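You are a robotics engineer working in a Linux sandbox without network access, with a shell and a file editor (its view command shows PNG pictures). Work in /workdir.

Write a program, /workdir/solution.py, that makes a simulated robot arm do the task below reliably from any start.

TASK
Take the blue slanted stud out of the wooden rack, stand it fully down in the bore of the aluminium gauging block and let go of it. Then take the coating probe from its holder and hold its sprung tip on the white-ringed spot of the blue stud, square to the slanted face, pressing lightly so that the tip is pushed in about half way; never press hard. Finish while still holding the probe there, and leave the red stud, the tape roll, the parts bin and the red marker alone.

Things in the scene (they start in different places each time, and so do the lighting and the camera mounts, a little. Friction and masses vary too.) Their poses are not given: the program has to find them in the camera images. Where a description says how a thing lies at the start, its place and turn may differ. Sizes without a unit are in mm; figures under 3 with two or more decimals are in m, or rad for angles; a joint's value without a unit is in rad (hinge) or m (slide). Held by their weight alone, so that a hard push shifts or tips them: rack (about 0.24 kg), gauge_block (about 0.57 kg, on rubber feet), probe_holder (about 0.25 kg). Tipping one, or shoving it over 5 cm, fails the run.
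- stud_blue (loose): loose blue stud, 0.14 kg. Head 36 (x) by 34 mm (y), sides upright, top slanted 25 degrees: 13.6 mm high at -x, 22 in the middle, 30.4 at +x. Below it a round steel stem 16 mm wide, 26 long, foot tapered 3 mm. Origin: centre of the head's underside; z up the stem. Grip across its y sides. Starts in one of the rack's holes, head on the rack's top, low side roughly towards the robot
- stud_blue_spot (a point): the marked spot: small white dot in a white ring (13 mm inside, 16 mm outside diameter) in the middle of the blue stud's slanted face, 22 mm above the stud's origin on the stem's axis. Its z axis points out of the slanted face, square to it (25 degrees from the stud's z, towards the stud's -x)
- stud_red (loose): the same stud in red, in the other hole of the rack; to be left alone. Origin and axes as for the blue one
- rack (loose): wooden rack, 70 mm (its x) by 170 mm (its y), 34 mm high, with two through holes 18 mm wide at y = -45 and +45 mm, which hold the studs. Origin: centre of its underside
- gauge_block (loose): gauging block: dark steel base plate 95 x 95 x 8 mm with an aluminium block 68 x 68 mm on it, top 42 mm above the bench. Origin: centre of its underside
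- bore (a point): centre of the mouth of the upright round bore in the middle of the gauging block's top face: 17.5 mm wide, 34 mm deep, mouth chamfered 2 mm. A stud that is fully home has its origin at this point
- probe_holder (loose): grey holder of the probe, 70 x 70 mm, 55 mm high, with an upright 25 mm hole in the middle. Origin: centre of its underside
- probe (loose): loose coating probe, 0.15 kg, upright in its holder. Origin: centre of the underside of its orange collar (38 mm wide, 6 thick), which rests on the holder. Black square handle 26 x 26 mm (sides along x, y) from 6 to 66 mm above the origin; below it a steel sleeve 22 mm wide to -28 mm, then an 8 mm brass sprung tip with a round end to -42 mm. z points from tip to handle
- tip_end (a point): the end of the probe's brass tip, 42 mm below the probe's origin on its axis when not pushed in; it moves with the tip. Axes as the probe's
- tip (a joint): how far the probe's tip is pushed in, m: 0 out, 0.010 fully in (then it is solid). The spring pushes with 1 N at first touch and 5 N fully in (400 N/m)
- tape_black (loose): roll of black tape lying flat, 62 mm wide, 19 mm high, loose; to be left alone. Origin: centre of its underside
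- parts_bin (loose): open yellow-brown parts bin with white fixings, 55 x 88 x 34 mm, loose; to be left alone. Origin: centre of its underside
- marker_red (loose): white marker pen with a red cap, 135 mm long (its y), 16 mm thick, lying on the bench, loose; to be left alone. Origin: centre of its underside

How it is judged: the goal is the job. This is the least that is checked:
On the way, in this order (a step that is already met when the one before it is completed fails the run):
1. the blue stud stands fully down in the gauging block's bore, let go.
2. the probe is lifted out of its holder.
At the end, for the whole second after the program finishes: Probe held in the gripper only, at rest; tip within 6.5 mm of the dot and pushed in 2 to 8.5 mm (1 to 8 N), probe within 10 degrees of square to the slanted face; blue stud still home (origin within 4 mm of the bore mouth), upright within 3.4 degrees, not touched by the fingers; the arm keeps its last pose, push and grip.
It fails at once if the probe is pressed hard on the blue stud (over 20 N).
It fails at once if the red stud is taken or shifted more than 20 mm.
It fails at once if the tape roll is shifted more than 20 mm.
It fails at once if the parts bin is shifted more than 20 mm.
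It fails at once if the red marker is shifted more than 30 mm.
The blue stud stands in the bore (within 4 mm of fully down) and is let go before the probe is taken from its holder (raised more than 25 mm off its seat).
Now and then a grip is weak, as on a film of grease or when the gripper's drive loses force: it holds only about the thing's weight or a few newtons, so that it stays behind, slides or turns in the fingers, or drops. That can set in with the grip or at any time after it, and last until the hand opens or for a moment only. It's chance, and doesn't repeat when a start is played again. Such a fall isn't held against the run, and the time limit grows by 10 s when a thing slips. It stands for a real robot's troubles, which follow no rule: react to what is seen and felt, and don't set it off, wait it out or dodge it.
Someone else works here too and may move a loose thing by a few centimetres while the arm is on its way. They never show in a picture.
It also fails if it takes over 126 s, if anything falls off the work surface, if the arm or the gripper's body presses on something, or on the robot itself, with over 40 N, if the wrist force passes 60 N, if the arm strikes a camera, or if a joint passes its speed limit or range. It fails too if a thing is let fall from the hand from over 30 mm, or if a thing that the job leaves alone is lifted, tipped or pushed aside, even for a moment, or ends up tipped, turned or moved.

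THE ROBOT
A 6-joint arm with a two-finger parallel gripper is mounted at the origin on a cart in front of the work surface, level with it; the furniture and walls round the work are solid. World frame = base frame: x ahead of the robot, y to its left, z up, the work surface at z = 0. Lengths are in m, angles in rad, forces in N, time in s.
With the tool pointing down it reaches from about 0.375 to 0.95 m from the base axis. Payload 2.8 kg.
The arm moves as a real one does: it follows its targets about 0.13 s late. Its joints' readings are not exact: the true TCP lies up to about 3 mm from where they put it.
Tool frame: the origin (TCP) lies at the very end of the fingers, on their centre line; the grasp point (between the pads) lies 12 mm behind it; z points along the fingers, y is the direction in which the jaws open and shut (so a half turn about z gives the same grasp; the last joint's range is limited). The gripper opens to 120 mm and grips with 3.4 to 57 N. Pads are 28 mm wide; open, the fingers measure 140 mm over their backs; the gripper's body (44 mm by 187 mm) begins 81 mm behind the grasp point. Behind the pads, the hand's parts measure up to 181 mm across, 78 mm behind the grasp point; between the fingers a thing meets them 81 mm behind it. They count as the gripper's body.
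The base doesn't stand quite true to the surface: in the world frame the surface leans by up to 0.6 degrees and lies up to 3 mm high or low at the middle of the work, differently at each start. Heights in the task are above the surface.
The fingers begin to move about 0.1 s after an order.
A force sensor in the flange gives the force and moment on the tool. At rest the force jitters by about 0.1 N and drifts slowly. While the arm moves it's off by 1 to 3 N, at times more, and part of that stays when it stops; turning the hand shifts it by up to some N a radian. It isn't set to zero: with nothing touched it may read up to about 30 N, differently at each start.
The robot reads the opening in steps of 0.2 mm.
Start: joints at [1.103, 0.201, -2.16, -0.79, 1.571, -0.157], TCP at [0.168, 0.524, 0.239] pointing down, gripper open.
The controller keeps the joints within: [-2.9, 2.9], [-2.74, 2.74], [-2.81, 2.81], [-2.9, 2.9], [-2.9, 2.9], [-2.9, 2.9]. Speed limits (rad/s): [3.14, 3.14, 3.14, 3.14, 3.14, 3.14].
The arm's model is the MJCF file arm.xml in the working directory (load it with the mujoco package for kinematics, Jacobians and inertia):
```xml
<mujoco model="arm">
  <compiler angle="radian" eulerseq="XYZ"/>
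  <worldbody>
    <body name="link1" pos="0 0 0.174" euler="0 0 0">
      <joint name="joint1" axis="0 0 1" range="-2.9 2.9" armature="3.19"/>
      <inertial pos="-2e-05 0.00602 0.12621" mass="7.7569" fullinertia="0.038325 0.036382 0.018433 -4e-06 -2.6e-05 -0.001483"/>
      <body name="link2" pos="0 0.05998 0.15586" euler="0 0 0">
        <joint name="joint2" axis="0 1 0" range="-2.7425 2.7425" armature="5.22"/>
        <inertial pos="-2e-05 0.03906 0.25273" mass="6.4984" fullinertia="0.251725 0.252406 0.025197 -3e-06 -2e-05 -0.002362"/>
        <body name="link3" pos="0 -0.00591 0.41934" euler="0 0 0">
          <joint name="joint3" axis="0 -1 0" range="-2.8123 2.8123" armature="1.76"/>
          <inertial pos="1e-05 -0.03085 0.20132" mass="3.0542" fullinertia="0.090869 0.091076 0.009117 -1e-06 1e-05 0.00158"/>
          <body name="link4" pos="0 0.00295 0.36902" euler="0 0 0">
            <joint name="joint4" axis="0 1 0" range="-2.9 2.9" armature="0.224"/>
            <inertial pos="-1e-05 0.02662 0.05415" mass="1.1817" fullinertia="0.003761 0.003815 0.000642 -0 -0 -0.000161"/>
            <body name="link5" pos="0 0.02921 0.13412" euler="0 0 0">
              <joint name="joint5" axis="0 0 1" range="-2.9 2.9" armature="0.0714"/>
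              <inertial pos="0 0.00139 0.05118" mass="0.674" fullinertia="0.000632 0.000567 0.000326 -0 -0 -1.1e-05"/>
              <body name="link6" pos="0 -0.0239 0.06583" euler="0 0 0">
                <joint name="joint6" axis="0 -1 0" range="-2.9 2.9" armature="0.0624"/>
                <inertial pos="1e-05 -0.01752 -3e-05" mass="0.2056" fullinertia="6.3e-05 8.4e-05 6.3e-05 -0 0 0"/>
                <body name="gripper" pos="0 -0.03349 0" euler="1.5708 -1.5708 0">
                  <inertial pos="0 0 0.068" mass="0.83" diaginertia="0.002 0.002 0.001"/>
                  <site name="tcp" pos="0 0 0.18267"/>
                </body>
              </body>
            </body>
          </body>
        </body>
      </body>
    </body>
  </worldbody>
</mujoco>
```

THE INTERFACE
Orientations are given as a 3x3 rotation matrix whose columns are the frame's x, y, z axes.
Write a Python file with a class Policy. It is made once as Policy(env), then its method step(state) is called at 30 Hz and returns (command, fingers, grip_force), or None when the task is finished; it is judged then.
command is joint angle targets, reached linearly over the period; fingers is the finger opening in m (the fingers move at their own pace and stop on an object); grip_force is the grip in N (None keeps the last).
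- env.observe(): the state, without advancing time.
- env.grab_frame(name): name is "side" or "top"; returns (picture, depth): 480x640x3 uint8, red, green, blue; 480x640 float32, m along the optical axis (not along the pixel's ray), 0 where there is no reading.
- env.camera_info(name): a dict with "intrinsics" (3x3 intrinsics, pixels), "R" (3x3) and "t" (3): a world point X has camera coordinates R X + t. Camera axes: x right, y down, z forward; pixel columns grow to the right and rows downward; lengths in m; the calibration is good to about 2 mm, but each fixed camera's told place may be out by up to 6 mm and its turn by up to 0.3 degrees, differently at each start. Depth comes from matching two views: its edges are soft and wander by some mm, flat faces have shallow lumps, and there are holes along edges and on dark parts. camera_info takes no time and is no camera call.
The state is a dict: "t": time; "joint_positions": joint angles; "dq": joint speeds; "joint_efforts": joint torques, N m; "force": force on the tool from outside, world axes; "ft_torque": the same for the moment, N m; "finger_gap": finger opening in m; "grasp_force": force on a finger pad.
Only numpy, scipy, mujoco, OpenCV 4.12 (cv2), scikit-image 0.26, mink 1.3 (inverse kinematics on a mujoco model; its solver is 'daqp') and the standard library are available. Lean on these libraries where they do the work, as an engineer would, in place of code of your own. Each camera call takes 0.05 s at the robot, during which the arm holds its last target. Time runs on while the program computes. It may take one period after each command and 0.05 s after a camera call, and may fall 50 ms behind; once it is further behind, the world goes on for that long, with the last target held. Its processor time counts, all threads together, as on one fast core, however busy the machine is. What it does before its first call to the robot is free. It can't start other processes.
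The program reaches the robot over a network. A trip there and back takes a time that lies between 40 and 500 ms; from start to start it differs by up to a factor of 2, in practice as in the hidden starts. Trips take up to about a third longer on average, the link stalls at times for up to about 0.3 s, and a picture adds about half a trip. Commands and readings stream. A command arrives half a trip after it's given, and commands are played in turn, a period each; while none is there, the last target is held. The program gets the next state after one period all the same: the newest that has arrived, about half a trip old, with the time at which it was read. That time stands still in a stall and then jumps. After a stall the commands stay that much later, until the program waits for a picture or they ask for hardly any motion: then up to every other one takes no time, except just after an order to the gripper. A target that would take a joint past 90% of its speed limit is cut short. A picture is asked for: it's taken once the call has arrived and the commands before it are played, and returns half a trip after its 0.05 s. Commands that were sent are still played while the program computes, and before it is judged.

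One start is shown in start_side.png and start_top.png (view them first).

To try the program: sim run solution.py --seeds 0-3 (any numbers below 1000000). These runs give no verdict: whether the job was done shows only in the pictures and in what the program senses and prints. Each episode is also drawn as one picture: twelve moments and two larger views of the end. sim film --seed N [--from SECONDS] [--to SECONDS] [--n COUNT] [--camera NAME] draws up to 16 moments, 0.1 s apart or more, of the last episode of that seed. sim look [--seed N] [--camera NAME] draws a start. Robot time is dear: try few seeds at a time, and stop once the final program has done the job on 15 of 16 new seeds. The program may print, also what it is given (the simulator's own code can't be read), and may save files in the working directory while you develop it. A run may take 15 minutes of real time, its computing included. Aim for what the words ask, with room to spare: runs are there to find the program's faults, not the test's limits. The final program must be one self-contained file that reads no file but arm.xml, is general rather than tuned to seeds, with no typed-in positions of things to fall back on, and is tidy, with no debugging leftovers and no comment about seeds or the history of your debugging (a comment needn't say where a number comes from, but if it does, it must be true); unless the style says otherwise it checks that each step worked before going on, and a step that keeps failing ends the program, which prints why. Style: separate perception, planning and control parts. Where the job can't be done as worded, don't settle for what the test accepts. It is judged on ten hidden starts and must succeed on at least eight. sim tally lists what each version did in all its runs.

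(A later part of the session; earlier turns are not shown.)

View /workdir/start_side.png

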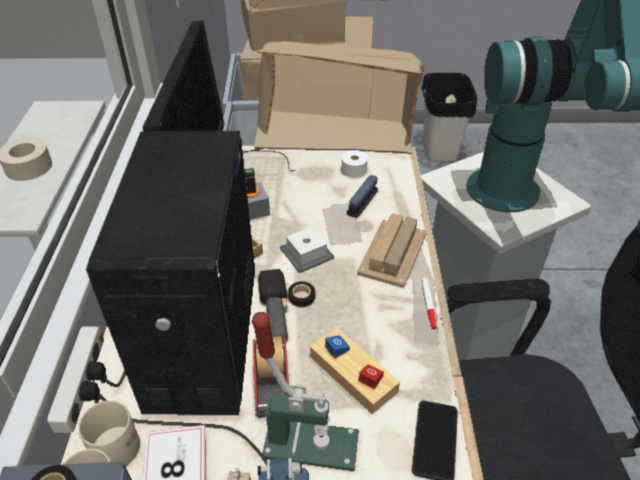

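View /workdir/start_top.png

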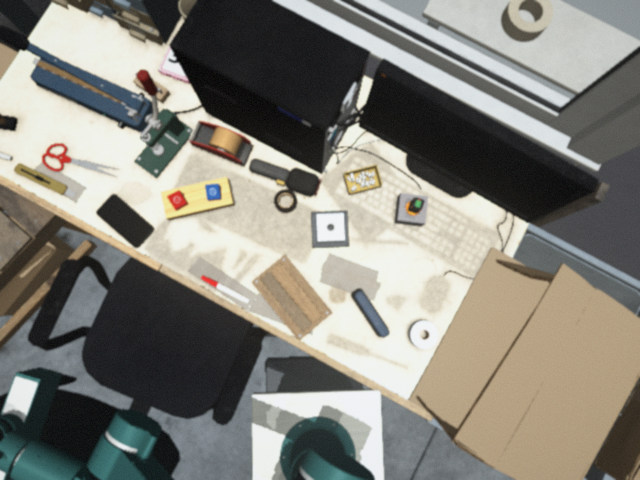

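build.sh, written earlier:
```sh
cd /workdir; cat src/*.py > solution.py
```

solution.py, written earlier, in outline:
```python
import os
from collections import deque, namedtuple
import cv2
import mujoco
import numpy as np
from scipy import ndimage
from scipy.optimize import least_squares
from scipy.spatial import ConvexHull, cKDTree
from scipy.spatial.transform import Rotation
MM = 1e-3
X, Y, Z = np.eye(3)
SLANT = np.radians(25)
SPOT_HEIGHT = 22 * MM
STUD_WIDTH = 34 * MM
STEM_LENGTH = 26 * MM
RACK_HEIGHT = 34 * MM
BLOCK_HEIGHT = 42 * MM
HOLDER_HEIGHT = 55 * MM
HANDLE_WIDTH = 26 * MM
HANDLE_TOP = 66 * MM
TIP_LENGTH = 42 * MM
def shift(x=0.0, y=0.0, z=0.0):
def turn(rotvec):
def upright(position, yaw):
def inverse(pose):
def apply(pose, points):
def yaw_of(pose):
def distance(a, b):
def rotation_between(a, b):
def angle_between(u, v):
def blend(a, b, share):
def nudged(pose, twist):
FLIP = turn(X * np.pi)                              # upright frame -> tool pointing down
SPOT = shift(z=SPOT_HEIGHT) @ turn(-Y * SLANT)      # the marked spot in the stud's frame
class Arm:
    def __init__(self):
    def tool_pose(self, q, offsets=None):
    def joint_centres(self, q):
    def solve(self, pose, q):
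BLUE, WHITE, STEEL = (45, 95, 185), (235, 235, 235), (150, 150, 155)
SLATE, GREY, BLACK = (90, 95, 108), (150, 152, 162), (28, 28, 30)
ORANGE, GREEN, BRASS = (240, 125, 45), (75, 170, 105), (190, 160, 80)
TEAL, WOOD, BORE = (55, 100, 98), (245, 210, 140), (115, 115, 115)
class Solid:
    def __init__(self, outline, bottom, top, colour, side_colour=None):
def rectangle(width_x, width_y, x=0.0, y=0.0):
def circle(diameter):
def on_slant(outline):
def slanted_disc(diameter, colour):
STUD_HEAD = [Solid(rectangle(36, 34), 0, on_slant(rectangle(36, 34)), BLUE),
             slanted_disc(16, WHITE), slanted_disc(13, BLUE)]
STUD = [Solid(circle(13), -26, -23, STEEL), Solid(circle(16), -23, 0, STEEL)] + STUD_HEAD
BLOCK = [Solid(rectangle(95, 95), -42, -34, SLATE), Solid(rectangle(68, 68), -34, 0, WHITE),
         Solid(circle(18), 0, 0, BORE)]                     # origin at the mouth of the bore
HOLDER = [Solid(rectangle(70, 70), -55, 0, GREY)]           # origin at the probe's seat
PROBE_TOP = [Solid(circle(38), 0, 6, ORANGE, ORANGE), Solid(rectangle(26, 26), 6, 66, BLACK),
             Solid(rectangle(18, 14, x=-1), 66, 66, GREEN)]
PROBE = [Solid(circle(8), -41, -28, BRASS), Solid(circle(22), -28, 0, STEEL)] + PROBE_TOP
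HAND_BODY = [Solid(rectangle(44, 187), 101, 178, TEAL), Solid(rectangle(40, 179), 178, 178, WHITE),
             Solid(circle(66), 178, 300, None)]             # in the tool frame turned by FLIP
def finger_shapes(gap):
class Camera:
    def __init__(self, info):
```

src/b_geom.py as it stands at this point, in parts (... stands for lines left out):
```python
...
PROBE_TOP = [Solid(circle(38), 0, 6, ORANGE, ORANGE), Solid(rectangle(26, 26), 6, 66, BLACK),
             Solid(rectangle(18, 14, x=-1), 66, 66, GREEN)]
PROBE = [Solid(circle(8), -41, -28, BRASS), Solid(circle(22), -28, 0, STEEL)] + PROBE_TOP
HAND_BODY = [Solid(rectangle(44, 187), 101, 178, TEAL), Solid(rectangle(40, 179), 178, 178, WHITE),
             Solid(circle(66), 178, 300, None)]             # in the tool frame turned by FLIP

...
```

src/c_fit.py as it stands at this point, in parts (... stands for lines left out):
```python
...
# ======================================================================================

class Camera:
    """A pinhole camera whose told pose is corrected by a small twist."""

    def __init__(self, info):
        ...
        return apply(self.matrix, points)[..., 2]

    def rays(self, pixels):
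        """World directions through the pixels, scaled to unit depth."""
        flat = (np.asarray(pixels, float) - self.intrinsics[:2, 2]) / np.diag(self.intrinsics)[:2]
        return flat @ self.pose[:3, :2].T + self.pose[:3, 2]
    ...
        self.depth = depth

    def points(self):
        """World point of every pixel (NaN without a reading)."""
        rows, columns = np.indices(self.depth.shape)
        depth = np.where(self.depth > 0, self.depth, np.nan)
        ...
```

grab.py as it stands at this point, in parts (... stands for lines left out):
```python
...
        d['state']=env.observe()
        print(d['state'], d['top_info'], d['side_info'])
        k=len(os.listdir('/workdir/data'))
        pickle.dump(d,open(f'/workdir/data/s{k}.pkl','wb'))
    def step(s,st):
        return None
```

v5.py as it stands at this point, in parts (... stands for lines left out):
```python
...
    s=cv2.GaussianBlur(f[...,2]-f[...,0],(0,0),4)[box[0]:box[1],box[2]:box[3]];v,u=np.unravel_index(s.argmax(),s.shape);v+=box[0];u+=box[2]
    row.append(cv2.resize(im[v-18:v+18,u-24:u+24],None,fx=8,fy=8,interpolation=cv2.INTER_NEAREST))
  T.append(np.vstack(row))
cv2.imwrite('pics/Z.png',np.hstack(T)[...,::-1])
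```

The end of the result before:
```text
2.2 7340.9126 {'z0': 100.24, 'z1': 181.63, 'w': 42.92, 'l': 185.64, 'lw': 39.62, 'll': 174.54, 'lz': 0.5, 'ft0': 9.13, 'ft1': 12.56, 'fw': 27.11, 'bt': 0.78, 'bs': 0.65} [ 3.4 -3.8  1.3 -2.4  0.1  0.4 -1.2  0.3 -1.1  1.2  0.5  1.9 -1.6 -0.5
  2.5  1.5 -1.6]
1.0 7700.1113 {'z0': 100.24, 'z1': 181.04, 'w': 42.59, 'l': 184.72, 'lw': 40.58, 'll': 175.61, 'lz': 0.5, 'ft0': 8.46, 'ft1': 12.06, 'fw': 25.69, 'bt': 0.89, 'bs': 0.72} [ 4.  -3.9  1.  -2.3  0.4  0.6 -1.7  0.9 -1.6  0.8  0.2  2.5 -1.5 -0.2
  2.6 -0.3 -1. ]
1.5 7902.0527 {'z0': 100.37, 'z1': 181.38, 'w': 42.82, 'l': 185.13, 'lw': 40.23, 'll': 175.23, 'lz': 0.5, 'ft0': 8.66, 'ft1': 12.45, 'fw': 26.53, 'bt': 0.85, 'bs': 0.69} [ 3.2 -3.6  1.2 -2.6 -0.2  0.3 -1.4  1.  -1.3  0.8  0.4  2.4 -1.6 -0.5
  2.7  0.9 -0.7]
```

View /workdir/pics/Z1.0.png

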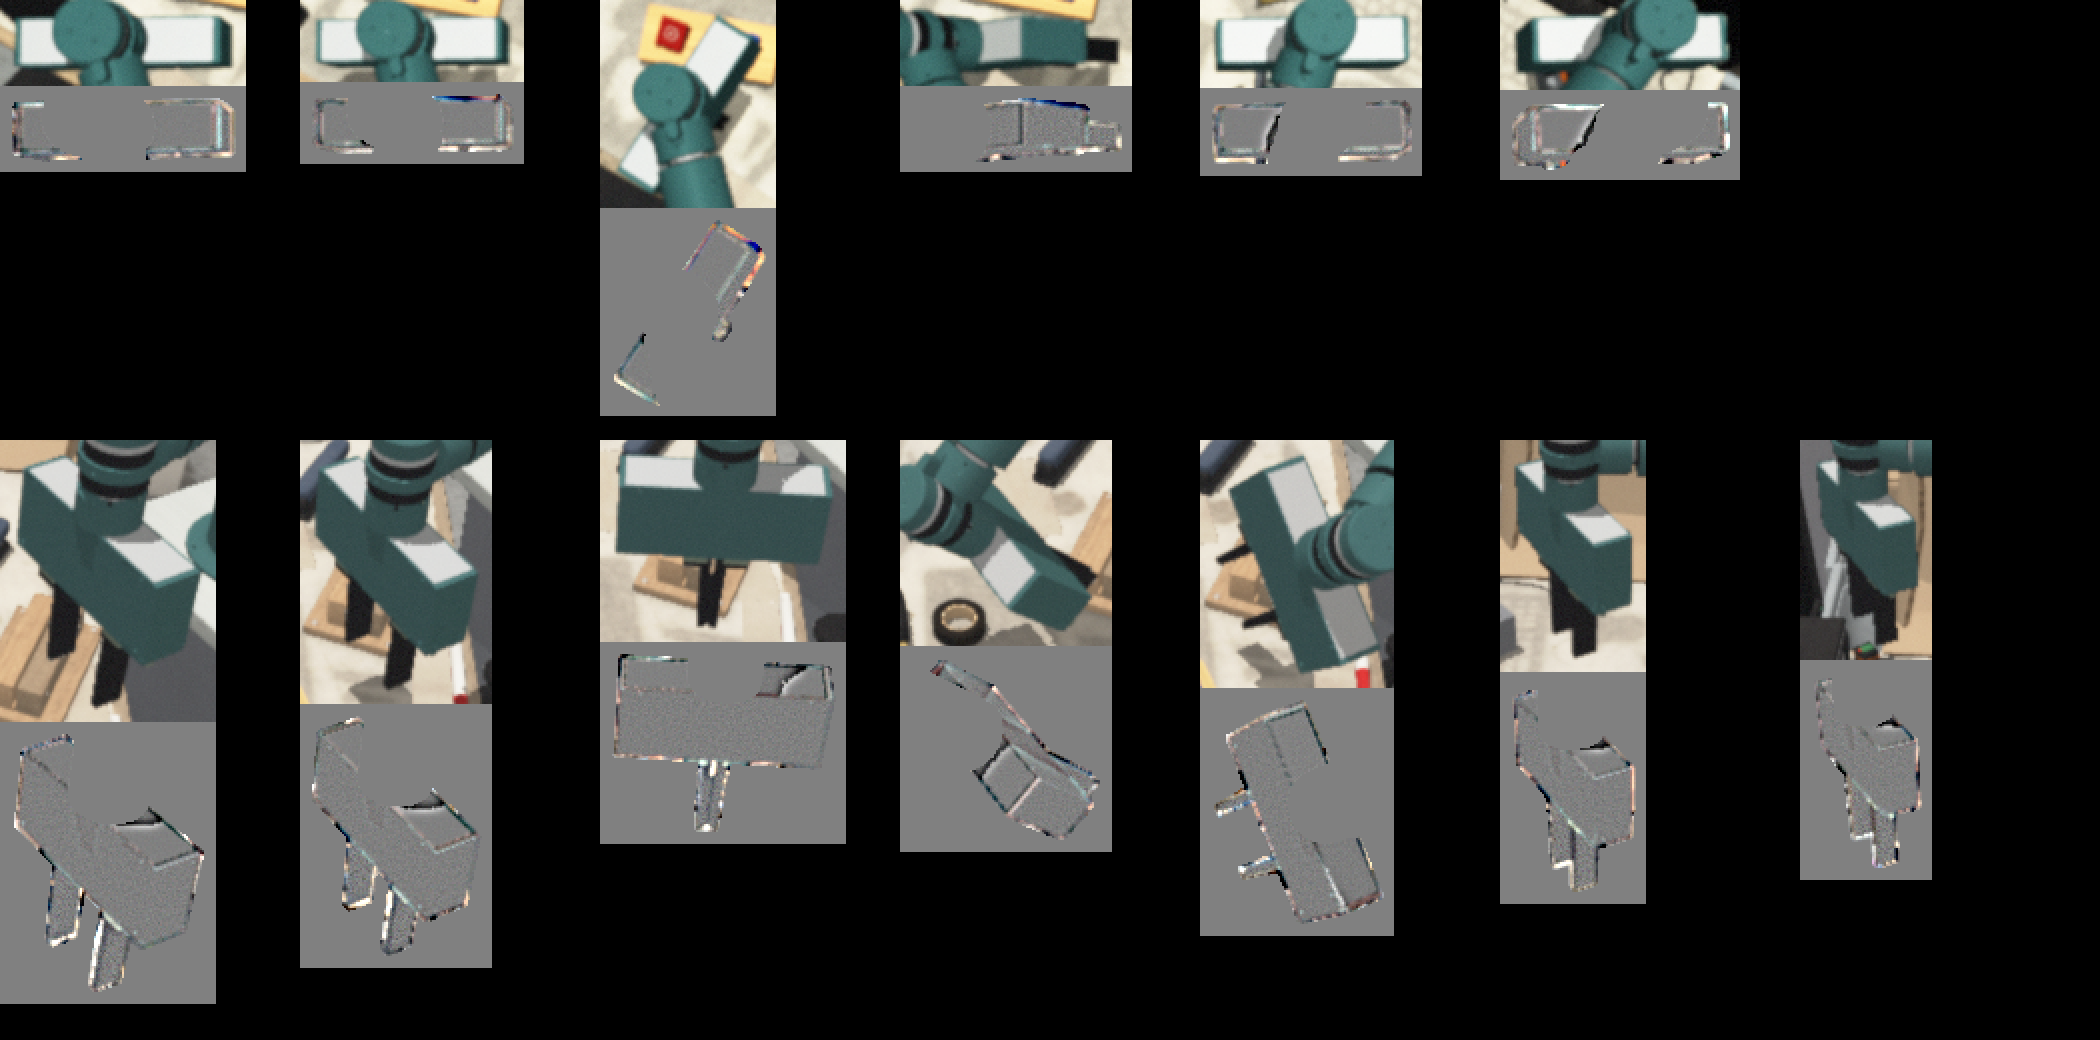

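```bash
cd /workdir; python - <<'E'
s=open('src/b_geom.py').read()
i=s.index('HAND_BODY =')
s=s[:i]+'''
# The hand, in the tool frame turned by FLIP; sizes as measured in the pictures.
HAND = [Solid(rectangle(43, 186), 100, 182, TEAL), Solid(rectangle(39.6, 174.5), 182.3, 182.3, WHITE),
        Solid(circle(62), 182, 290, None)]
HAND_CENTRE = shift(z=150 * MM)


def finger_shape(gap, side):
    return [Solid(rectangle(27.5, 10, y=side * (gap / MM / 2 + 5)), 0, 100, BLACK)]


'''
open('src/b_geom.py','w').write(s)
E
cat > src/c_fit.py <<'E'
# ======================================================================================
# Perception
# ======================================================================================

GAMMA = 2.2


def to_light(colours):
    """Picture values as amounts of light, in which blurred edges mix linearly."""
    return np.float32(np.asarray(colours) / 255) ** GAMMA


class Camera:
    """A pinhole camera whose told pose is corrected by a small twist."""

    def __init__(self, info):
        self.intrinsics = np.array(info["intrinsics"], float)
        told = np.eye(4)
        told[:3, :3], told[:3, 3] = info["R"], info["t"]
        self.told_pose = inverse(told)
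        self.correct(np.zeros(6))

    def correct(self, twist):
        self.pose = nudged(self.told_pose, twist)
        self.centre = self.pose[:3, 3]
        self.matrix = self.intrinsics @ inverse(self.pose)[:3]

    def project(self, points):
        pixels = apply(self.matrix, points)
        return pixels[..., :2] / pixels[..., 2:]

    def depth_of(self, points):
        return apply(self.matrix, points)[..., 2]

    def rays(self, pixels):
        """World directions through the pixels, scaled to unit depth."""
        flat = (np.asarray(pixels, float) - self.intrinsics[:2, 2]) / np.diag(self.intrinsics)[:2]
        return flat @ self.pose[:3, :2].T + self.pose[:3, 2]

    def at_height(self, pixel, z):
        ray = self.rays(pixel)
        return self.centre + ray * (z - self.centre[2]) / ray[2]

    def sideways(self):
        """The two twists that move a thing across the picture."""
        return [slide(axis) for axis in self.pose[:3, :2].T]


def slide(axis):
    return np.r_[MM * axis, 0, 0, 0]


def spin(axis, radius):
    return np.r_[0, 0, 0, MM / radius * axis]


class View:
    """One picture with its depth, and where the hand was when it was taken."""

    def __init__(self, camera, picture, depth, tool, gap):
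        self.camera, self.picture, self.depth = camera, picture, depth
        self.hand = tool @ FLIP
        near_side = np.sign(apply(inverse(self.hand), camera.centre)[1])
        self.far_finger, self.near_finger = (finger_shape(gap, side) for side in (-near_side, near_side))

    def points(self):
        """World point of every pixel (NaN without a reading)."""
        rows, columns = np.indices(self.depth.shape)
        depth = np.where(self.depth > 0, self.depth, np.nan)
        return self.camera.centre + self.camera.rays(np.dstack([columns, rows])) * depth[..., None]

    def mask_of(self, solids):
        """Pixels covered by these solids of the hand."""
        mask = np.zeros(self.depth.shape, np.uint8)
        for solid in solids:
            pixels = np.rint(self.camera.project(apply(self.hand, solid.vertices))).astype(np.int32)
            cv2.fillConvexPoly(mask, cv2.convexHull(pixels), 1)
        return mask


class Subject:
    """A shape to be fitted, with what is known to lie behind it and in front of it.

    `stand` is a shape right below it that moves with it. `place` is "free" for a thing that
    the hand can only hide, "held" for one between the fingers, "hand" for the hand itself.
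    """

    def __init__(self, shape, stand=(), place="free"):
        self.shape, self.stand, self.place = shape, list(stand), place

    def scene(self, view, pose):
        """List of (shape, pose); where they overlap, later ones hide earlier ones."""
        if self.place == "held":
            return [(view.far_finger, view.hand), (self.shape, pose), (view.near_finger, view.hand)]
        if self.place == "hand":
            return [(view.far_finger + view.near_finger + self.shape, pose)]
        return [(self.stand + self.shape, pose)]

    def screens(self, view):
        """Solids of the hand that hide it."""
        return {"free": HAND + view.far_finger + view.near_finger, "held": HAND, "hand": []}[self.place]


class Window:
    """The part of a view round a subject, in which that subject is drawn and compared."""
    OVERSAMPLE = 4
    BLUR = 0.72                 # px
    BACKGROUND, HIDDEN = 0, 1   # labels; each colour of each solid gets a further one

    def __init__(self, view, subject, pose, margin):
        self.view, self.subject, self.camera = view, subject, view.camera
        corners = apply(pose, np.vstack([solid.vertices for solid in subject.shape if solid.colours]))
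        pixels = self.camera.project(corners)
        limit = np.array(view.depth.shape[::-1])
        self.low = np.clip(np.floor(pixels.min(0) - margin).astype(int), 0, limit - 8)
        high = np.clip(np.ceil(pixels.max(0) + margin).astype(int), self.low + 8, limit)
        area = np.s_[self.low[1]:high[1], self.low[0]:high[0]]
        self.picture = np.float32(view.picture[area])
        self.light = to_light(self.picture)
        self.size = self.picture.shape[:2]

        self.first_label, palette, own = {}, [BENCH, BLACK], [False, False]
        for shape, _ in subject.scene(view, pose):
            for solid in (solid for solid in shape if solid.colours):
                self.first_label[solid] = len(palette)
                palette += solid.colours
                own += [solid in subject.shape] * len(solid.colours)
        self.palette, self.own = np.float32(palette), np.array(own)

        depth = view.depth[area]
        nearest = self.camera.depth_of(corners).min() - 0.03 - 0.0015 * margin
        in_front = cv2.morphologyEx(np.uint8((depth > 0) & (depth < nearest)), cv2.MORPH_CLOSE, np.ones((7, 7)))
        self.open = cv2.dilate(in_front | view.mask_of(subject.screens(view))[area], np.ones((5, 5))) == 0

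    def labels(self, pose):
        canvas = np.zeros(np.multiply(self.size, self.OVERSAMPLE), np.uint8)
        for shape, at in self.subject.scene(self.view, pose):
            eye = (self.camera.centre - at[:3, 3]) @ at[:3, :3]
            for solid in shape if eye[2] > 0 else shape[::-1]:
                pixels = self.camera.project(apply(at, solid.vertices)) - self.low
                pixels = np.rint(16 * ((pixels + 0.5) * self.OVERSAMPLE - 0.5)).astype(np.int32)
                facing = np.flatnonzero(((eye - solid.anchors) * solid.normals).sum(1) > 0)
                for i in facing[::-1]:
                    label = self.first_label[solid] + solid.shade[i] if solid.colours else self.HIDDEN
                    cv2.fillConvexPoly(canvas, pixels[solid.faces[i]], int(label), shift=4)
        return canvas

    def coverage(self, pose, in_use=None):
        """The labels in use and, for each, the share of every pixel that it covers."""
        fine = self.labels(pose)
        if in_use is None:
            in_use = np.union1d([self.BACKGROUND, self.HIDDEN], np.flatnonzero(np.bincount(fine.ravel())))
        shares = [cv2.resize(np.float32(fine == label), self.size[::-1], interpolation=cv2.INTER_AREA)
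                  for label in in_use]
        return in_use, np.array([cv2.GaussianBlur(share, (0, 0), self.BLUR) for share in shares])

    def sketch(self, pose):
        """The subject in its rough colours, the pixels of it and a thin rim, and the part not screened."""
        in_use, cover = self.coverage(pose)
        outline = np.uint8(cover[self.own[in_use]].sum(0) > 0.3)
        mask = (cv2.dilate(outline, np.ones((5, 5))) > 0) & (cover[self.HIDDEN] < 0.02)
        mask &= (cover[self.BACKGROUND] < 0.3) | (self.subject.place == "free")
        return np.tensordot(cover, self.palette[in_use], (0, 0)), mask

    def rate(self, pose):
        """How like its sketch the picture is there (a correlation), and the share of it in sight."""
        drawing, mask = self.sketch(pose)
        seen = mask & self.open
        if seen.sum() < 30:
            return 0.0, 0.0
        return np.corrcoef(drawing[seen].ravel(), self.picture[seen].ravel())[0, 1], seen.sum() / mask.sum()

    def best_shift(self, pose):
        """Slide the sketch over the window; returns the best correlation and its shift in pixels."""
        drawing, mask = self.sketch(pose)
        if not mask.any():
            return 0.0, np.zeros(2)
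        x, y, width, height = cv2.boundingRect(np.uint8(mask))
        mask = np.float32(mask[y:y + height, x:x + width])
        drawing = (drawing[y:y + height, x:x + width] - 128) / 128 * mask[..., None]
        seen = np.float32(self.open)
        picture = (self.picture - 128) / 128 * seen[..., None]

        def total(image, template):
            return cv2.matchTemplate(np.float32(image), np.float32(template), cv2.TM_CCORR)

        count = 3 * total(seen, mask) + 1e-3
        sum_p, sum_d = total(picture.sum(2), mask), total(seen, drawing.sum(2))
        spread_p = total((picture ** 2).sum(2), mask) - sum_p ** 2 / count
        spread_d = total(seen, (drawing ** 2).sum(2)) - sum_d ** 2 / count
        score = (total(picture, drawing) - sum_p * sum_d / count) / np.sqrt(np.abs(spread_p * spread_d) + 1e-3)
        score *= np.clip(count / (3 * mask.sum()) / 0.5, 0, 1)      # distrust what is mostly hidden
        _, best, _, corner = cv2.minMaxLoc(np.float32(score))
        return best, np.subtract(corner, (x, y))

    def normal_equations(self, pose, twists):
        """Linearised fit of the drawing to the picture; the faces' colours are read off the picture."""
        in_use, cover = self.coverage(pose)
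        own = cover[self.own[in_use]].sum(0)
        usable = self.open & (cover[self.HIDDEN] < 0.02)
        near = usable & (cv2.dilate(np.uint8(own > 0.1), np.ones((5, 5))) > 0)
        shares, colours = cover[:, near], to_light(self.palette[in_use])
        colours += np.linalg.solve(shares @ shares.T + 0.3 * np.eye(len(shares)),
                                   shares @ (self.light[near] - shares.T @ colours))
        rest = self.light - np.tensordot(cover, colours, (0, 0))
        used = usable & (own > 0.02)
        local_colours = []
        for colour, share in zip(colours, cover):       # shadows and clutter: colours vary smoothly
            pure = np.float32((share > 0.95) & usable)
            local = cv2.GaussianBlur(np.dstack([rest * pure[..., None], pure]), (0, 0), 2.0)[used]
            local_colours.append(colour + local[:, :3] / (local[:, 3:] + 0.02))

        def paint(coverage):
            return np.einsum("lp,lpk->pk", coverage[:, used], local_colours)

        drawn = paint(cover)
        scale = 120 / np.sqrt(np.maximum(drawn, 0).mean(1, keepdims=True) + 0.08)   # about picture levels
        misfit = (self.light[used] - drawn) * scale
        weight = np.repeat(1 / (1 + (misfit ** 2).mean(1) / 18 ** 2), 3)
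        slopes = np.array([(scale * paint(self.coverage(nudged(pose, twist), in_use)[1]
                                          - self.coverage(nudged(pose, -twist), in_use)[1])).ravel() / 2
                           for twist in twists])
        return (slopes * weight) @ slopes.T, (slopes * weight) @ misfit.ravel()


Fit = namedtuple("Fit", "pose likeness in_sight")


def refine(views, subject, pose, twists):
    """Fit the subject to the views to a fraction of a pixel, moving it only along the twists."""
    twists = np.array(twists)
    windows = [Window(view, subject, pose, 7) for view in views]
    windows = [window for window in windows if window.rate(pose)[1] > 0.2]
    if not windows:
        return Fit(pose, 0.0, 0.0)
    for _ in range(8):
        normal, gradient = map(sum, zip(*(window.normal_equations(pose, twists) for window in windows)))
        step = np.clip(1.3 * np.linalg.solve(normal + 30 * np.eye(len(twists)), gradient), -3, 3)
        pose = nudged(pose, step @ twists)
        if np.abs(step).max() < 0.15:
            break
    likeness, in_sight = np.transpose([window.rate(pose) for window in windows])
    return Fit(pose, np.average(likeness, weights=in_sight + 1e-6), in_sight.max())


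def search(view, subject, poses, plane_normal, reach):
    """Try the poses, each shifted by up to `reach` in a plane; returns (score, pose), best first."""
    camera = view.camera
    margin = reach * camera.intrinsics[0, 0] / camera.depth_of(poses[0][:3, 3]) + 5
    window = Window(view, subject, poses[0], margin)
    found = []
    for pose in poses:
        score, pixels = window.best_shift(pose)
        ray = camera.rays(camera.project(pose[:3, 3]) + pixels)
        position = camera.centre + ray * ((pose[:3, 3] - camera.centre) @ plane_normal) / (ray @ plane_normal)
        found.append((score, shift(*(position - pose[:3, 3])) @ pose))
    return sorted(found, key=lambda entry: -entry[0])


def sight(view, subject, pose, reach):
    """Where a subject of known turn shows in one view, whatever the error of the calibration."""
    _, pose = search(view, subject, [pose], view.camera.pose[:3, 2], reach)[0]
    return refine([view], subject, pose, view.camera.sideways())


E
cat > src/d_world.py <<'E'
class Calibration:
    """Brings the cameras, the joint readings and the work surface into agreement.

    It uses sightings of the hand, and of standing things that both cameras see.
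    """
    PIXEL_NOISE = 0.25
    SPREAD = np.r_[[3.5 * MM] * 3, [0.003] * 3, [3.5 * MM] * 3, [0.003] * 3,    # the two cameras
                   [0.002] * 5,                                                 # joints 1 to 5
                   2 * MM, 0.006, 0.006]                                        # surface height and lean

    def __init__(self, cameras, arm):
        self.cameras, self.arm = cameras, arm
        self.values = np.zeros(len(self.SPREAD))
        self.middle = np.zeros(2)       # where the surface's height is taken
        self.hand_sightings = []        # (camera, joint angles, pixel)
        self.shared_sightings = []      # (height above the surface, a pixel for each camera)

    def surface_height(self, position):
        return self.values[17] + self.values[18:] @ (position[:2] - self.middle)

    def adopt(self, values):
        self.values = values
        for camera, twist in zip(self.cameras, values[:12].reshape(2, 6)):
            camera.correct(twist)
        self.arm.offsets = np.r_[values[12:17], 0]

    def misfit(self, scaled):
        self.adopt(scaled * self.SPREAD)
        errors = [camera.project((self.arm.tool_pose(q) @ FLIP @ HAND_CENTRE)[:3, 3]) - pixel
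                  for camera, q, pixel in self.hand_sightings]
        first, second = self.cameras
        for height, (pixel, other_pixel) in self.shared_sightings:
            point = first.at_height(pixel, height + self.surface_height(first.at_height(pixel, height)))
            errors.append((second.project(point) - other_pixel) / 1.4)
        errors = np.ravel(errors) / self.PIXEL_NOISE
        return np.r_[scaled, errors / (1 + (errors / 2.5) ** 2) ** 0.25]      # outliers count less

    def solve(self):
        self.misfit(least_squares(self.misfit, self.values / self.SPREAD, x_scale=1.0, max_nfev=12,
                                  ftol=1e-3).x)


# A thing that stands on the surface: what to fit, the height of its origin, the angle after which
# it looks the same, and its colour as a test on hue, saturation, value (OpenCV's scales) and height.
Thing = namedtuple("Thing", "name subject height symmetry looks_like")


def is_blue(h, s, v, z):
    return (h > 100) & (h < 125) & (s > 95) & (v > 60)


def is_orange(h, s, v, z):
    return (h > 4) & (h < 20) & (s > 140) & (v > 110)


def is_block_top(h, s, v, z):
    return (s < 50) & (v > 130) & (np.abs(z - BLOCK_HEIGHT) < 0.016)


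RACKED_STUD = Thing("blue stud", Subject(STUD_HEAD, [Solid(circle(66), 0, 0, WOOD)]), RACK_HEIGHT, 2 * np.pi, is_blue)
SEATED_STUD = Thing("blue stud", Subject(STUD_HEAD, [Solid(circle(66), 0, 0, WHITE)]), BLOCK_HEIGHT, 2 * np.pi, is_blue)
GAUGE_BLOCK = Thing("gauging block", Subject(BLOCK), BLOCK_HEIGHT, np.pi / 2, is_block_top)
SEATED_PROBE = Thing("probe", Subject(PROBE_TOP, [Solid(circle(66), 0, 0, GREY)]), HOLDER_HEIGHT, np.pi / 2, is_orange)


class Perception:
    """Answers where things are, from a pair of views (top, side) or from one of them."""
    LIKE_ENOUGH = 0.75

    def __init__(self, camera_infos, arm):
        self.cameras = [Camera(info) for info in camera_infos]
        self.calibration = Calibration(self.cameras, arm)

    def standing_at(self, thing, position, yaw):
        return upright([*position[:2], thing.height + self.calibration.surface_height(position)], yaw)

    def blobs(self, view, looks_like):
        """World positions of the patches of the right colour that lie low on the surface, within reach."""
        points = view.points()
        z = points[..., 2]
        mask = looks_like(*np.moveaxis(cv2.cvtColor(view.picture, cv2.COLOR_RGB2HSV), 2, 0), z)
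        radius = np.hypot(points[..., 0], points[..., 1])
        mask &= (z > -0.015) & (z < 0.14) & (radius > 0.3) & (radius < 0.95)
        count, labels, stats, _ = cv2.connectedComponentsWithStats(cv2.dilate(np.uint8(mask), np.ones((3, 3))))
        sizes = stats[:, cv2.CC_STAT_AREA]
        chosen = [i for i in np.argsort(-sizes) if i > 0 and 25 < sizes[i] < 2500][:8]
        return [np.median(points[mask & (labels == i)], axis=0) for i in chosen]

    def find(self, views, thing):
        """Look for a standing thing all over the first view; its pose, or None."""
        yaws = np.arange(0, thing.symmetry, np.radians(15))
        found = [search(views[0], thing.subject, [self.standing_at(thing, position, yaw) for yaw in yaws], Z, 0.025)[0]
                 for position in self.blobs(views[0], thing.looks_like)]
        if not found:
            return None
        return self.settle_on(views[:1], thing, max(found, key=lambda entry: entry[0])[1])

    def track(self, views, thing, last):
        """Look for a standing thing within some centimetres of its last pose; its pose, or None."""
        poses = [self.standing_at(thing, last[:3, 3], yaw_of(last) + np.radians(change))
                 for change in (0, -12, 12, -24, 24, -36, 36)]
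        found = [search(view, thing.subject, poses, Z, 0.06)[0] for view in views]
        return self.settle_on(views, thing, max(found, key=lambda entry: entry[0])[1])

    def settle_on(self, views, thing, pose):
        pose = self.standing_at(thing, pose[:3, 3], yaw_of(pose))
        fit = refine(views, thing.subject, pose, [slide(X), slide(Y), spin(Z, 0.025)])
        trace("fit", thing.name, len(views), fit)
        return fit.pose if fit.likeness > self.LIKE_ENOUGH and fit.in_sight > 0.4 else None

    def sight_hand(self, views, q):
        """Add the hand, as the views show it, to the calibration."""
        for view in views:
            fit = sight(view, Subject(HAND, place="hand"), view.hand, 0.015)
            trace("hand", fit.likeness, fit.in_sight, ((fit.pose - view.hand)[:3, 3] * 1e3).round(1))
            if fit.likeness > self.LIKE_ENOUGH and fit.in_sight > 0.6:
                pixel = view.camera.project((fit.pose @ HAND_CENTRE)[:3, 3])
                self.calibration.hand_sightings.append((view.camera, q, pixel))

    def sight_in_both(self, views, thing, pose):
        """Add a standing thing to the calibration, if both cameras see it well."""
        fits = [sight(view, thing.subject, pose, 0.025) for view in views]
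        trace("both", thing.name, [(round(f.likeness, 2), round(f.in_sight, 2)) for f in fits])
        if all(fit.likeness > self.LIKE_ENOUGH and fit.in_sight > 0.8 for fit in fits):
            pixels = [view.camera.project(fit.pose[:3, 3]) for view, fit in zip(views, fits)]
            self.calibration.shared_sightings.append((thing.height, pixels))

    def in_hand(self, view, shape, expected):
        """Pose of a held thing in the tool frame, or None. It can only slide along the pads and turn on them."""
        subject, tool = Subject(shape, place="held"), view.hand @ FLIP
        along_x, jaw, along_z = tool[:3, :3].T
        twists = [slide(along_x), slide(along_z), spin(jaw, 0.03)]
        fit = refine([view], subject, tool @ expected, twists)
        trace("held", fit.likeness, fit.in_sight, ((inverse(tool) @ fit.pose - expected)[:3, 3] * 1e3).round(1),
              np.degrees(rotation_between(tool @ expected, fit.pose) @ jaw).round(1))
        return inverse(tool) @ fit.pose if fit.likeness > self.LIKE_ENOUGH else None


def trace(*items):
    print("   ", *[(round(float(i), 2) if isinstance(i, float) else
                    f"{(i.pose[:3, 3] * 1e3).round(1)} yaw {np.degrees(yaw_of(i.pose)):.1f} like {i.likeness:.2f} seen {i.in_sight:.2f}"
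                    if isinstance(i, Fit) else i) for i in items])


E
sed -i 's/^TEAL, WOOD, BORE = .*/&\nBENCH = (225, 222, 210)/' src/b_geom.py
sh build.sh
cat > t1.py <<'E'
from solution import *
import pickle,time
def panel(v,sub,p):
    w=Window(v,sub,p,8);dr,m=w.sketch(p);pic=w.picture*np.where(w.open,1,.5)[...,None]
    a=cv2.resize(pic,None,fx=4,fy=4,interpolation=cv2.INTER_CUBIC);L=w.labels(p)
    e=(L!=np.roll(L,1,0))|(L!=np.roll(L,1,1));a[e]=.5*a[e]+.5*np.array([255,0,255])
    cv=np.zeros((260,260,3),'u1');cv[:a.shape[0],:a.shape[1]]=np.clip(a,0,255)[:260,:260];return cv
if __name__=="__main__":
  rows=[]
  for k in range(8):
    d=pickle.load(open(f'data/s{k}.pkl','rb'));arm=Arm();P=Perception([d['top_info'],d['side_info']],arm)
    tool=arm.tool_pose(d['state']['joint_positions']);t0=time.process_time()
    V=[View(c,*d[n][0],tool,.12) for c,n in zip(P.cameras,('top','side'))];ps=[]
    for th in (RACKED_STUD,GAUGE_BLOCK,SEATED_PROBE):
        p=P.find(V,th);ps.append(p);P.sight_in_both(V,th,p)
    P.calibration.middle=ps[1][:2,3];P.calibration.solve();print(k,time.process_time()-t0,P.calibration.misfit(P.calibration.values/P.calibration.SPREAD).round(1))
    row=[]
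    for th,p in zip((RACKED_STUD,GAUGE_BLOCK,SEATED_PROBE),ps):
        p=P.track(V,th,p);P.track(V[1:],th,p);row+=[panel(v,th.subject,p) for v in V]
    rows.append(np.hstack(row))
  cv2.imwrite('pics/Z.png',np.vstack(rows[:6])[...,::-1])
E
python t1.py
```

View /workdir/pics/Z.png

```text
    fit blue stud 1 [521.4 202.   34. ] yaw -102.6 like 0.95 seen 1.00
    both blue stud [(np.float64(0.95), np.float64(1.0)), (np.float64(0.74), np.float64(1.0))]
    fit gauging block 1 [590.1 -86.5  42. ] yaw 31.2 like 0.94 seen 1.00
    both gauging block [(np.float64(0.95), np.float64(1.0)), (np.float64(0.94), np.float64(1.0))]
    fit probe 1 [ 506.4 -227.4   55. ] yaw 77.6 like 0.89 seen 1.00
    both probe [(np.float64(0.89), np.float64(1.0)), (np.float64(0.92), np.float64(1.0))]
0 0.645337899 [-0.4  0.3 -0.1  0.3  0.5  0.4  0.4 -0.3  0.2 -0.4 -0.3  0.1  0.   0.
  0.  -0.  -0.  -0.   0.1  0.1 -0.7 -0.   0.7 -0. ]
    fit blue stud 2 [517.1 204.4  34.1] yaw -101.5 like 0.84 seen 1.00
    fit blue stud 1 [516.2 200.1  34.1] yaw -100.1 like 0.75 seen 1.00
    fit gauging block 2 [586.1 -84.   42. ] yaw 31.4 like 0.94 seen 1.00
    fit gauging block 1 [585.9 -83.6  42. ] yaw 32.0 like 0.94 seen 1.00
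    fit probe 2 [ 503.2 -225.2   54.8] yaw 75.7 like 0.91 seen 1.00
    fit probe 1 [ 503.1 -225.5   54.8] yaw 74.2 like 0.93 seen 1.00
    fit blue stud 1 [589.8 201.2  34. ] yaw -105.2 like 0.89 seen 1.00
    both blue stud [(np.float64(0.9), np.float64(1.0)), (np.float64(0.72), np.float64(1.0))]
    fit gauging block 1 [ 533. -126.   42.] yaw -5.4 like 0.95 seen 1.00
    both gauging block [(np.float64(0.95), np.float64(1.0)), (np.float64(0.93), np.float64(1.0))]
    fit probe 1 [ 549.9 -347.6   55. ] yaw 14.1 like 0.89 seen 1.00
    both probe [(np.float64(0.89), np.float64(1.0)), (np.float64(0.86), np.float64(0.78))]
1 0.579264394 [ 0.2 -0.4  0.1 -0.4 -0.3 -0.  -0.2  0.4 -0.3  0.6  0.1 -0.4  0.  -0.
 -0.  -0.   0.   0.1  0.  -0.   0.1  0.1]
    fit blue stud 2 [592.6 198.4  34.3] yaw -107.5 like 0.80 seen 1.00
    fit blue stud 1 [592.8 198.5  34.3] yaw -108.0 like 0.71 seen 1.00
    fit gauging block 2 [ 534.9 -129.    42.3] yaw -5.4 like 0.94 seen 1.00
    fit gauging block 1 [ 534.8 -129.1   42.3] yaw -5.6 like 0.93 seen 1.00
    fit probe 2 [ 551.9 -350.9   55.3] yaw 10.1 like 0.87 seen 1.00
    fit probe 1 [ 551.5 -350.6   55.3] yaw -1.3 like 0.88 seen 0.81
    fit blue stud 1 [660.7 220.8  34. ] yaw 165.5 like 0.86 seen 1.00
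    both blue stud [(np.float64(0.86), np.float64(1.0)), (np.float64(0.75), np.float64(1.0))]
    fit gauging block 1 [ 526.8 -175.6   42. ] yaw 58.2 like 0.93 seen 1.00
    both gauging block [(np.float64(0.93), np.float64(1.0)), (np.float64(0.93), np.float64(1.0))]
    fit probe 1 [ 502.5 -313.4   55. ] yaw -1.3 like 0.80 seen 1.00
    both probe [(np.float64(0.8), np.float64(1.0)), (np.float64(0.9), np.float64(1.0))]
2 0.565478717 [ 0.3  0.3 -0.2  0.4 -0.3  0.  -0.3 -0.3  0.7 -1.1  0.6 -0.   0.  -0.
 -0.   0.   0.  -0.3  0.1  0.4  0.3  0.4 -0.3 -0.6]
    fit blue stud 2 [662.6 222.2  34.3] yaw 165.0 like 0.78 seen 1.00
    fit blue stud 1 [660.6 219.2  34.3] yaw 161.5 like 0.76 seen 1.00
    fit gauging block 2 [ 529.1 -173.1   41.3] yaw 58.2 like 0.93 seen 1.00
    fit gauging block 1 [ 529.  -173.5   41.4] yaw 58.4 like 0.93 seen 1.00
    fit probe 2 [ 504.6 -310.6   54. ] yaw -4.2 like 0.86 seen 1.00
    fit probe 1 [ 504.8 -310.4   54. ] yaw -5.7 like 0.90 seen 1.00
    fit blue stud 1 [589. 216.  34.] yaw -83.7 like 0.93 seen 1.00
    both blue stud [(np.float64(0.93), np.float64(1.0)), (np.float64(0.71), np.float64(1.0))]
    fit gauging block 1 [ 522.5 -160.9   42. ] yaw -5.8 like 0.96 seen 1.00
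    both gauging block [(np.float64(0.96), np.float64(1.0)), (np.float64(0.91), np.float64(1.0))]
    fit probe 1 [ 553.9 -321.5   55. ] yaw 2.6 like 0.89 seen 1.00
    both probe [(np.float64(0.89), np.float64(1.0)), (np.float64(0.86), np.float64(1.0))]
3 0.7054469709999998 [-0.1  0.2  0.1  0.3  0.1 -0.   0.1 -0.2  0.  -0.1 -0.1  0.2  0.   0.
 -0.  -0.   0.  -0.1  0.1 -0.3 -0.2 -0.4  0.1  0.4]
    fit blue stud 2 [589.1 216.9  33.3] yaw -84.8 like 0.79 seen 1.00
    fit blue stud 1 [590.2 219.   33.3] yaw -73.1 like 0.72 seen 1.00
    fit gauging block 2 [ 521.7 -158.9   41.9] yaw -6.0 like 0.93 seen 1.00
    fit gauging block 1 [ 521.7 -158.8   41.9] yaw -6.2 like 0.91 seen 1.00
    fit probe 2 [ 552.4 -319.3   55.1] yaw -7.1 like 0.89 seen 1.00
    fit probe 1 [ 552.2 -319.2   55.1] yaw -8.7 like 0.91 seen 1.00
    fit blue stud 1 [507.  248.3  34. ] yaw -116.4 like 0.95 seen 1.00
    both blue stud [(np.float64(0.95), np.float64(1.0)), (np.float64(0.68), np.float64(1.0))]
    fit gauging block 1 [ 579.5 -110.1   42. ] yaw 77.4 like 0.96 seen 1.00
    both gauging block [(np.float64(0.96), np.float64(1.0)), (np.float64(0.93), np.float64(1.0))]
    fit probe 1 [ 533.8 -345.5   55. ] yaw 11.4 like 0.94 seen 1.00
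    both probe [(np.float64(0.94), np.float64(1.0)), (np.float64(0.87), np.float64(1.0))]
4 0.6418298159999996 [ 0.5 -0.1  0.2 -0.2 -0.5  0.2 -0.5  0.1 -0.1  0.3  0.3 -0.6  0.   0.
 -0.   0.  -0.  -0.1 -0.  -0.2 -0.2 -0.2  0.3  0.3]
    fit blue stud 2 [510.2 248.1  33.4] yaw -115.8 like 0.81 seen 1.00
    fit blue stud 1 [506.7 244.1  33.4] yaw -118.1 like 0.68 seen 1.00
    fit gauging block 2 [ 583.6 -110.9   41.8] yaw 77.5 like 0.94 seen 1.00
    fit gauging block 1 [ 583.6 -110.8   41.8] yaw 77.6 like 0.93 seen 1.00
    fit probe 2 [ 537.9 -346.8   55.1] yaw 6.7 like 0.91 seen 1.00
    fit probe 1 [ 537.9 -347.1   55.1] yaw 0.5 like 0.89 seen 1.00
    fit blue stud 1 [560.5 252.5  34. ] yaw -99.4 like 0.92 seen 1.00
    both blue stud [(np.float64(0.92), np.float64(1.0)), (np.float64(0.7), np.float64(1.0))]
    fit gauging block 1 [535.5 -59.8  42. ] yaw 63.9 like 0.95 seen 1.00
    both gauging block [(np.float64(0.95), np.float64(1.0)), (np.float64(0.97), np.float64(1.0))]
    fit probe 1 [ 590.  -251.9   55. ] yaw 14.1 like 0.91 seen 1.00
    both probe [(np.float64(0.91), np.float64(1.0)), (np.float64(0.92), np.float64(0.99))]
5 0.4883901780000004 [-0.1  0.2 -0.2  0.3  0.2 -0.4  0.1 -0.2  0.4 -0.3  0.1  0.6 -0.   0.
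 -0.   0.   0.  -0.1  0.1 -0.4  0.6 -0.3 -0.7  0.2]
    fit blue stud 2 [560.  253.5  33.2] yaw -99.6 like 0.80 seen 1.00
    fit blue stud 1 [559.5 251.6  33.2] yaw -99.6 like 0.70 seen 1.00
    fit gauging block 2 [534.4 -58.1  41.8] yaw 63.9 like 0.96 seen 1.00
    fit gauging block 1 [534.7 -58.   41.8] yaw 64.0 like 0.97 seen 1.00
    fit probe 2 [ 588.  -250.3   55.3] yaw 6.0 like 0.92 seen 1.00
    fit probe 1 [ 588.  -250.3   55.3] yaw 4.3 like 0.94 seen 0.99
    fit blue stud 1 [626.8 307.7  34. ] yaw -76.4 like 0.92 seen 1.00
    both blue stud [(np.float64(0.92), np.float64(1.0)), (np.float64(0.72), np.float64(1.0))]
    fit gauging block 1 [ 575.8 -173.5   42. ] yaw 52.9 like 0.94 seen 1.00
    both gauging block [(np.float64(0.94), np.float64(1.0)), (np.float64(0.91), np.float64(0.94))]
    fit probe 1 [ 517.4 -339.    55. ] yaw 3.4 like 0.89 seen 1.00
    both probe [(np.float64(0.89), np.float64(1.0)), (np.float64(0.87), np.float64(1.0))]
6 0.5642600669999993 [ 0.1 -0.1 -0.1 -0.1 -0.1  0.3 -0.1  0.1  0.2 -0.4  0.3 -0.4  0.   0.
 -0.   0.   0.  -0.1  0.2  0.6 -0.3  0.6  0.4 -0.7]
    fit blue stud 2 [626.3 307.4  35.7] yaw -74.4 like 0.81 seen 1.00
    fit blue stud 1 [625.8 308.6  35.7] yaw -70.8 like 0.74 seen 1.00
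    fit gauging block 2 [ 576.8 -174.3   41.9] yaw 52.9 like 0.92 seen 1.00
    fit gauging block 1 [ 576.4 -174.7   41.9] yaw 52.8 like 0.91 seen 0.93
    fit probe 2 [ 519.2 -340.    54.2] yaw -4.6 like 0.88 seen 1.00
    fit probe 1 [ 518.9 -340.1   54.2] yaw -7.6 like 0.90 seen 1.00
    fit blue stud 1 [570.4 187.1  34. ] yaw -112.9 like 0.94 seen 1.00
    both blue stud [(np.float64(0.94), np.float64(1.0)), (np.float64(0.71), np.float64(1.0))]
    fit gauging block 1 [ 547.2 -164.9   42. ] yaw 4.2 like 0.96 seen 1.00
    both gauging block [(np.float64(0.96), np.float64(1.0)), (np.float64(0.9), np.float64(1.0))]
    fit probe 1 [ 498.5 -343.3   55. ] yaw 65.0 like 0.91 seen 1.00
    both probe [(np.float64(0.92), np.float64(1.0)), (np.float64(0.91), np.float64(1.0))]
7 0.6179354470000007 [-0.2 -0.1 -0.2 -0.1  0.2  0.1  0.2  0.1  0.1 -0.3 -0.  -0.1 -0.   0.
 -0.   0.  -0.   0.1  0.2  0.6 -0.2  0.6  0.2 -0.7]
    fit blue stud 2 [568.  185.6  35.4] yaw -113.4 like 0.82 seen 1.00
    fit blue stud 1 [567.2 184.2  35.4] yaw -113.8 like 0.71 seen 1.00
    fit gauging block 2 [ 545.6 -165.6   42.1] yaw 4.2 like 0.93 seen 1.00
    fit gauging block 1 [ 545.2 -166.    42.1] yaw 4.1 like 0.90 seen 1.00
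    fit probe 2 [ 496.9 -343.7   54.4] yaw 63.6 like 0.91 seen 1.00
    fit probe 1 [ 497.5 -343.5   54.4] yaw 64.2 like 0.90 seen 1.00
```

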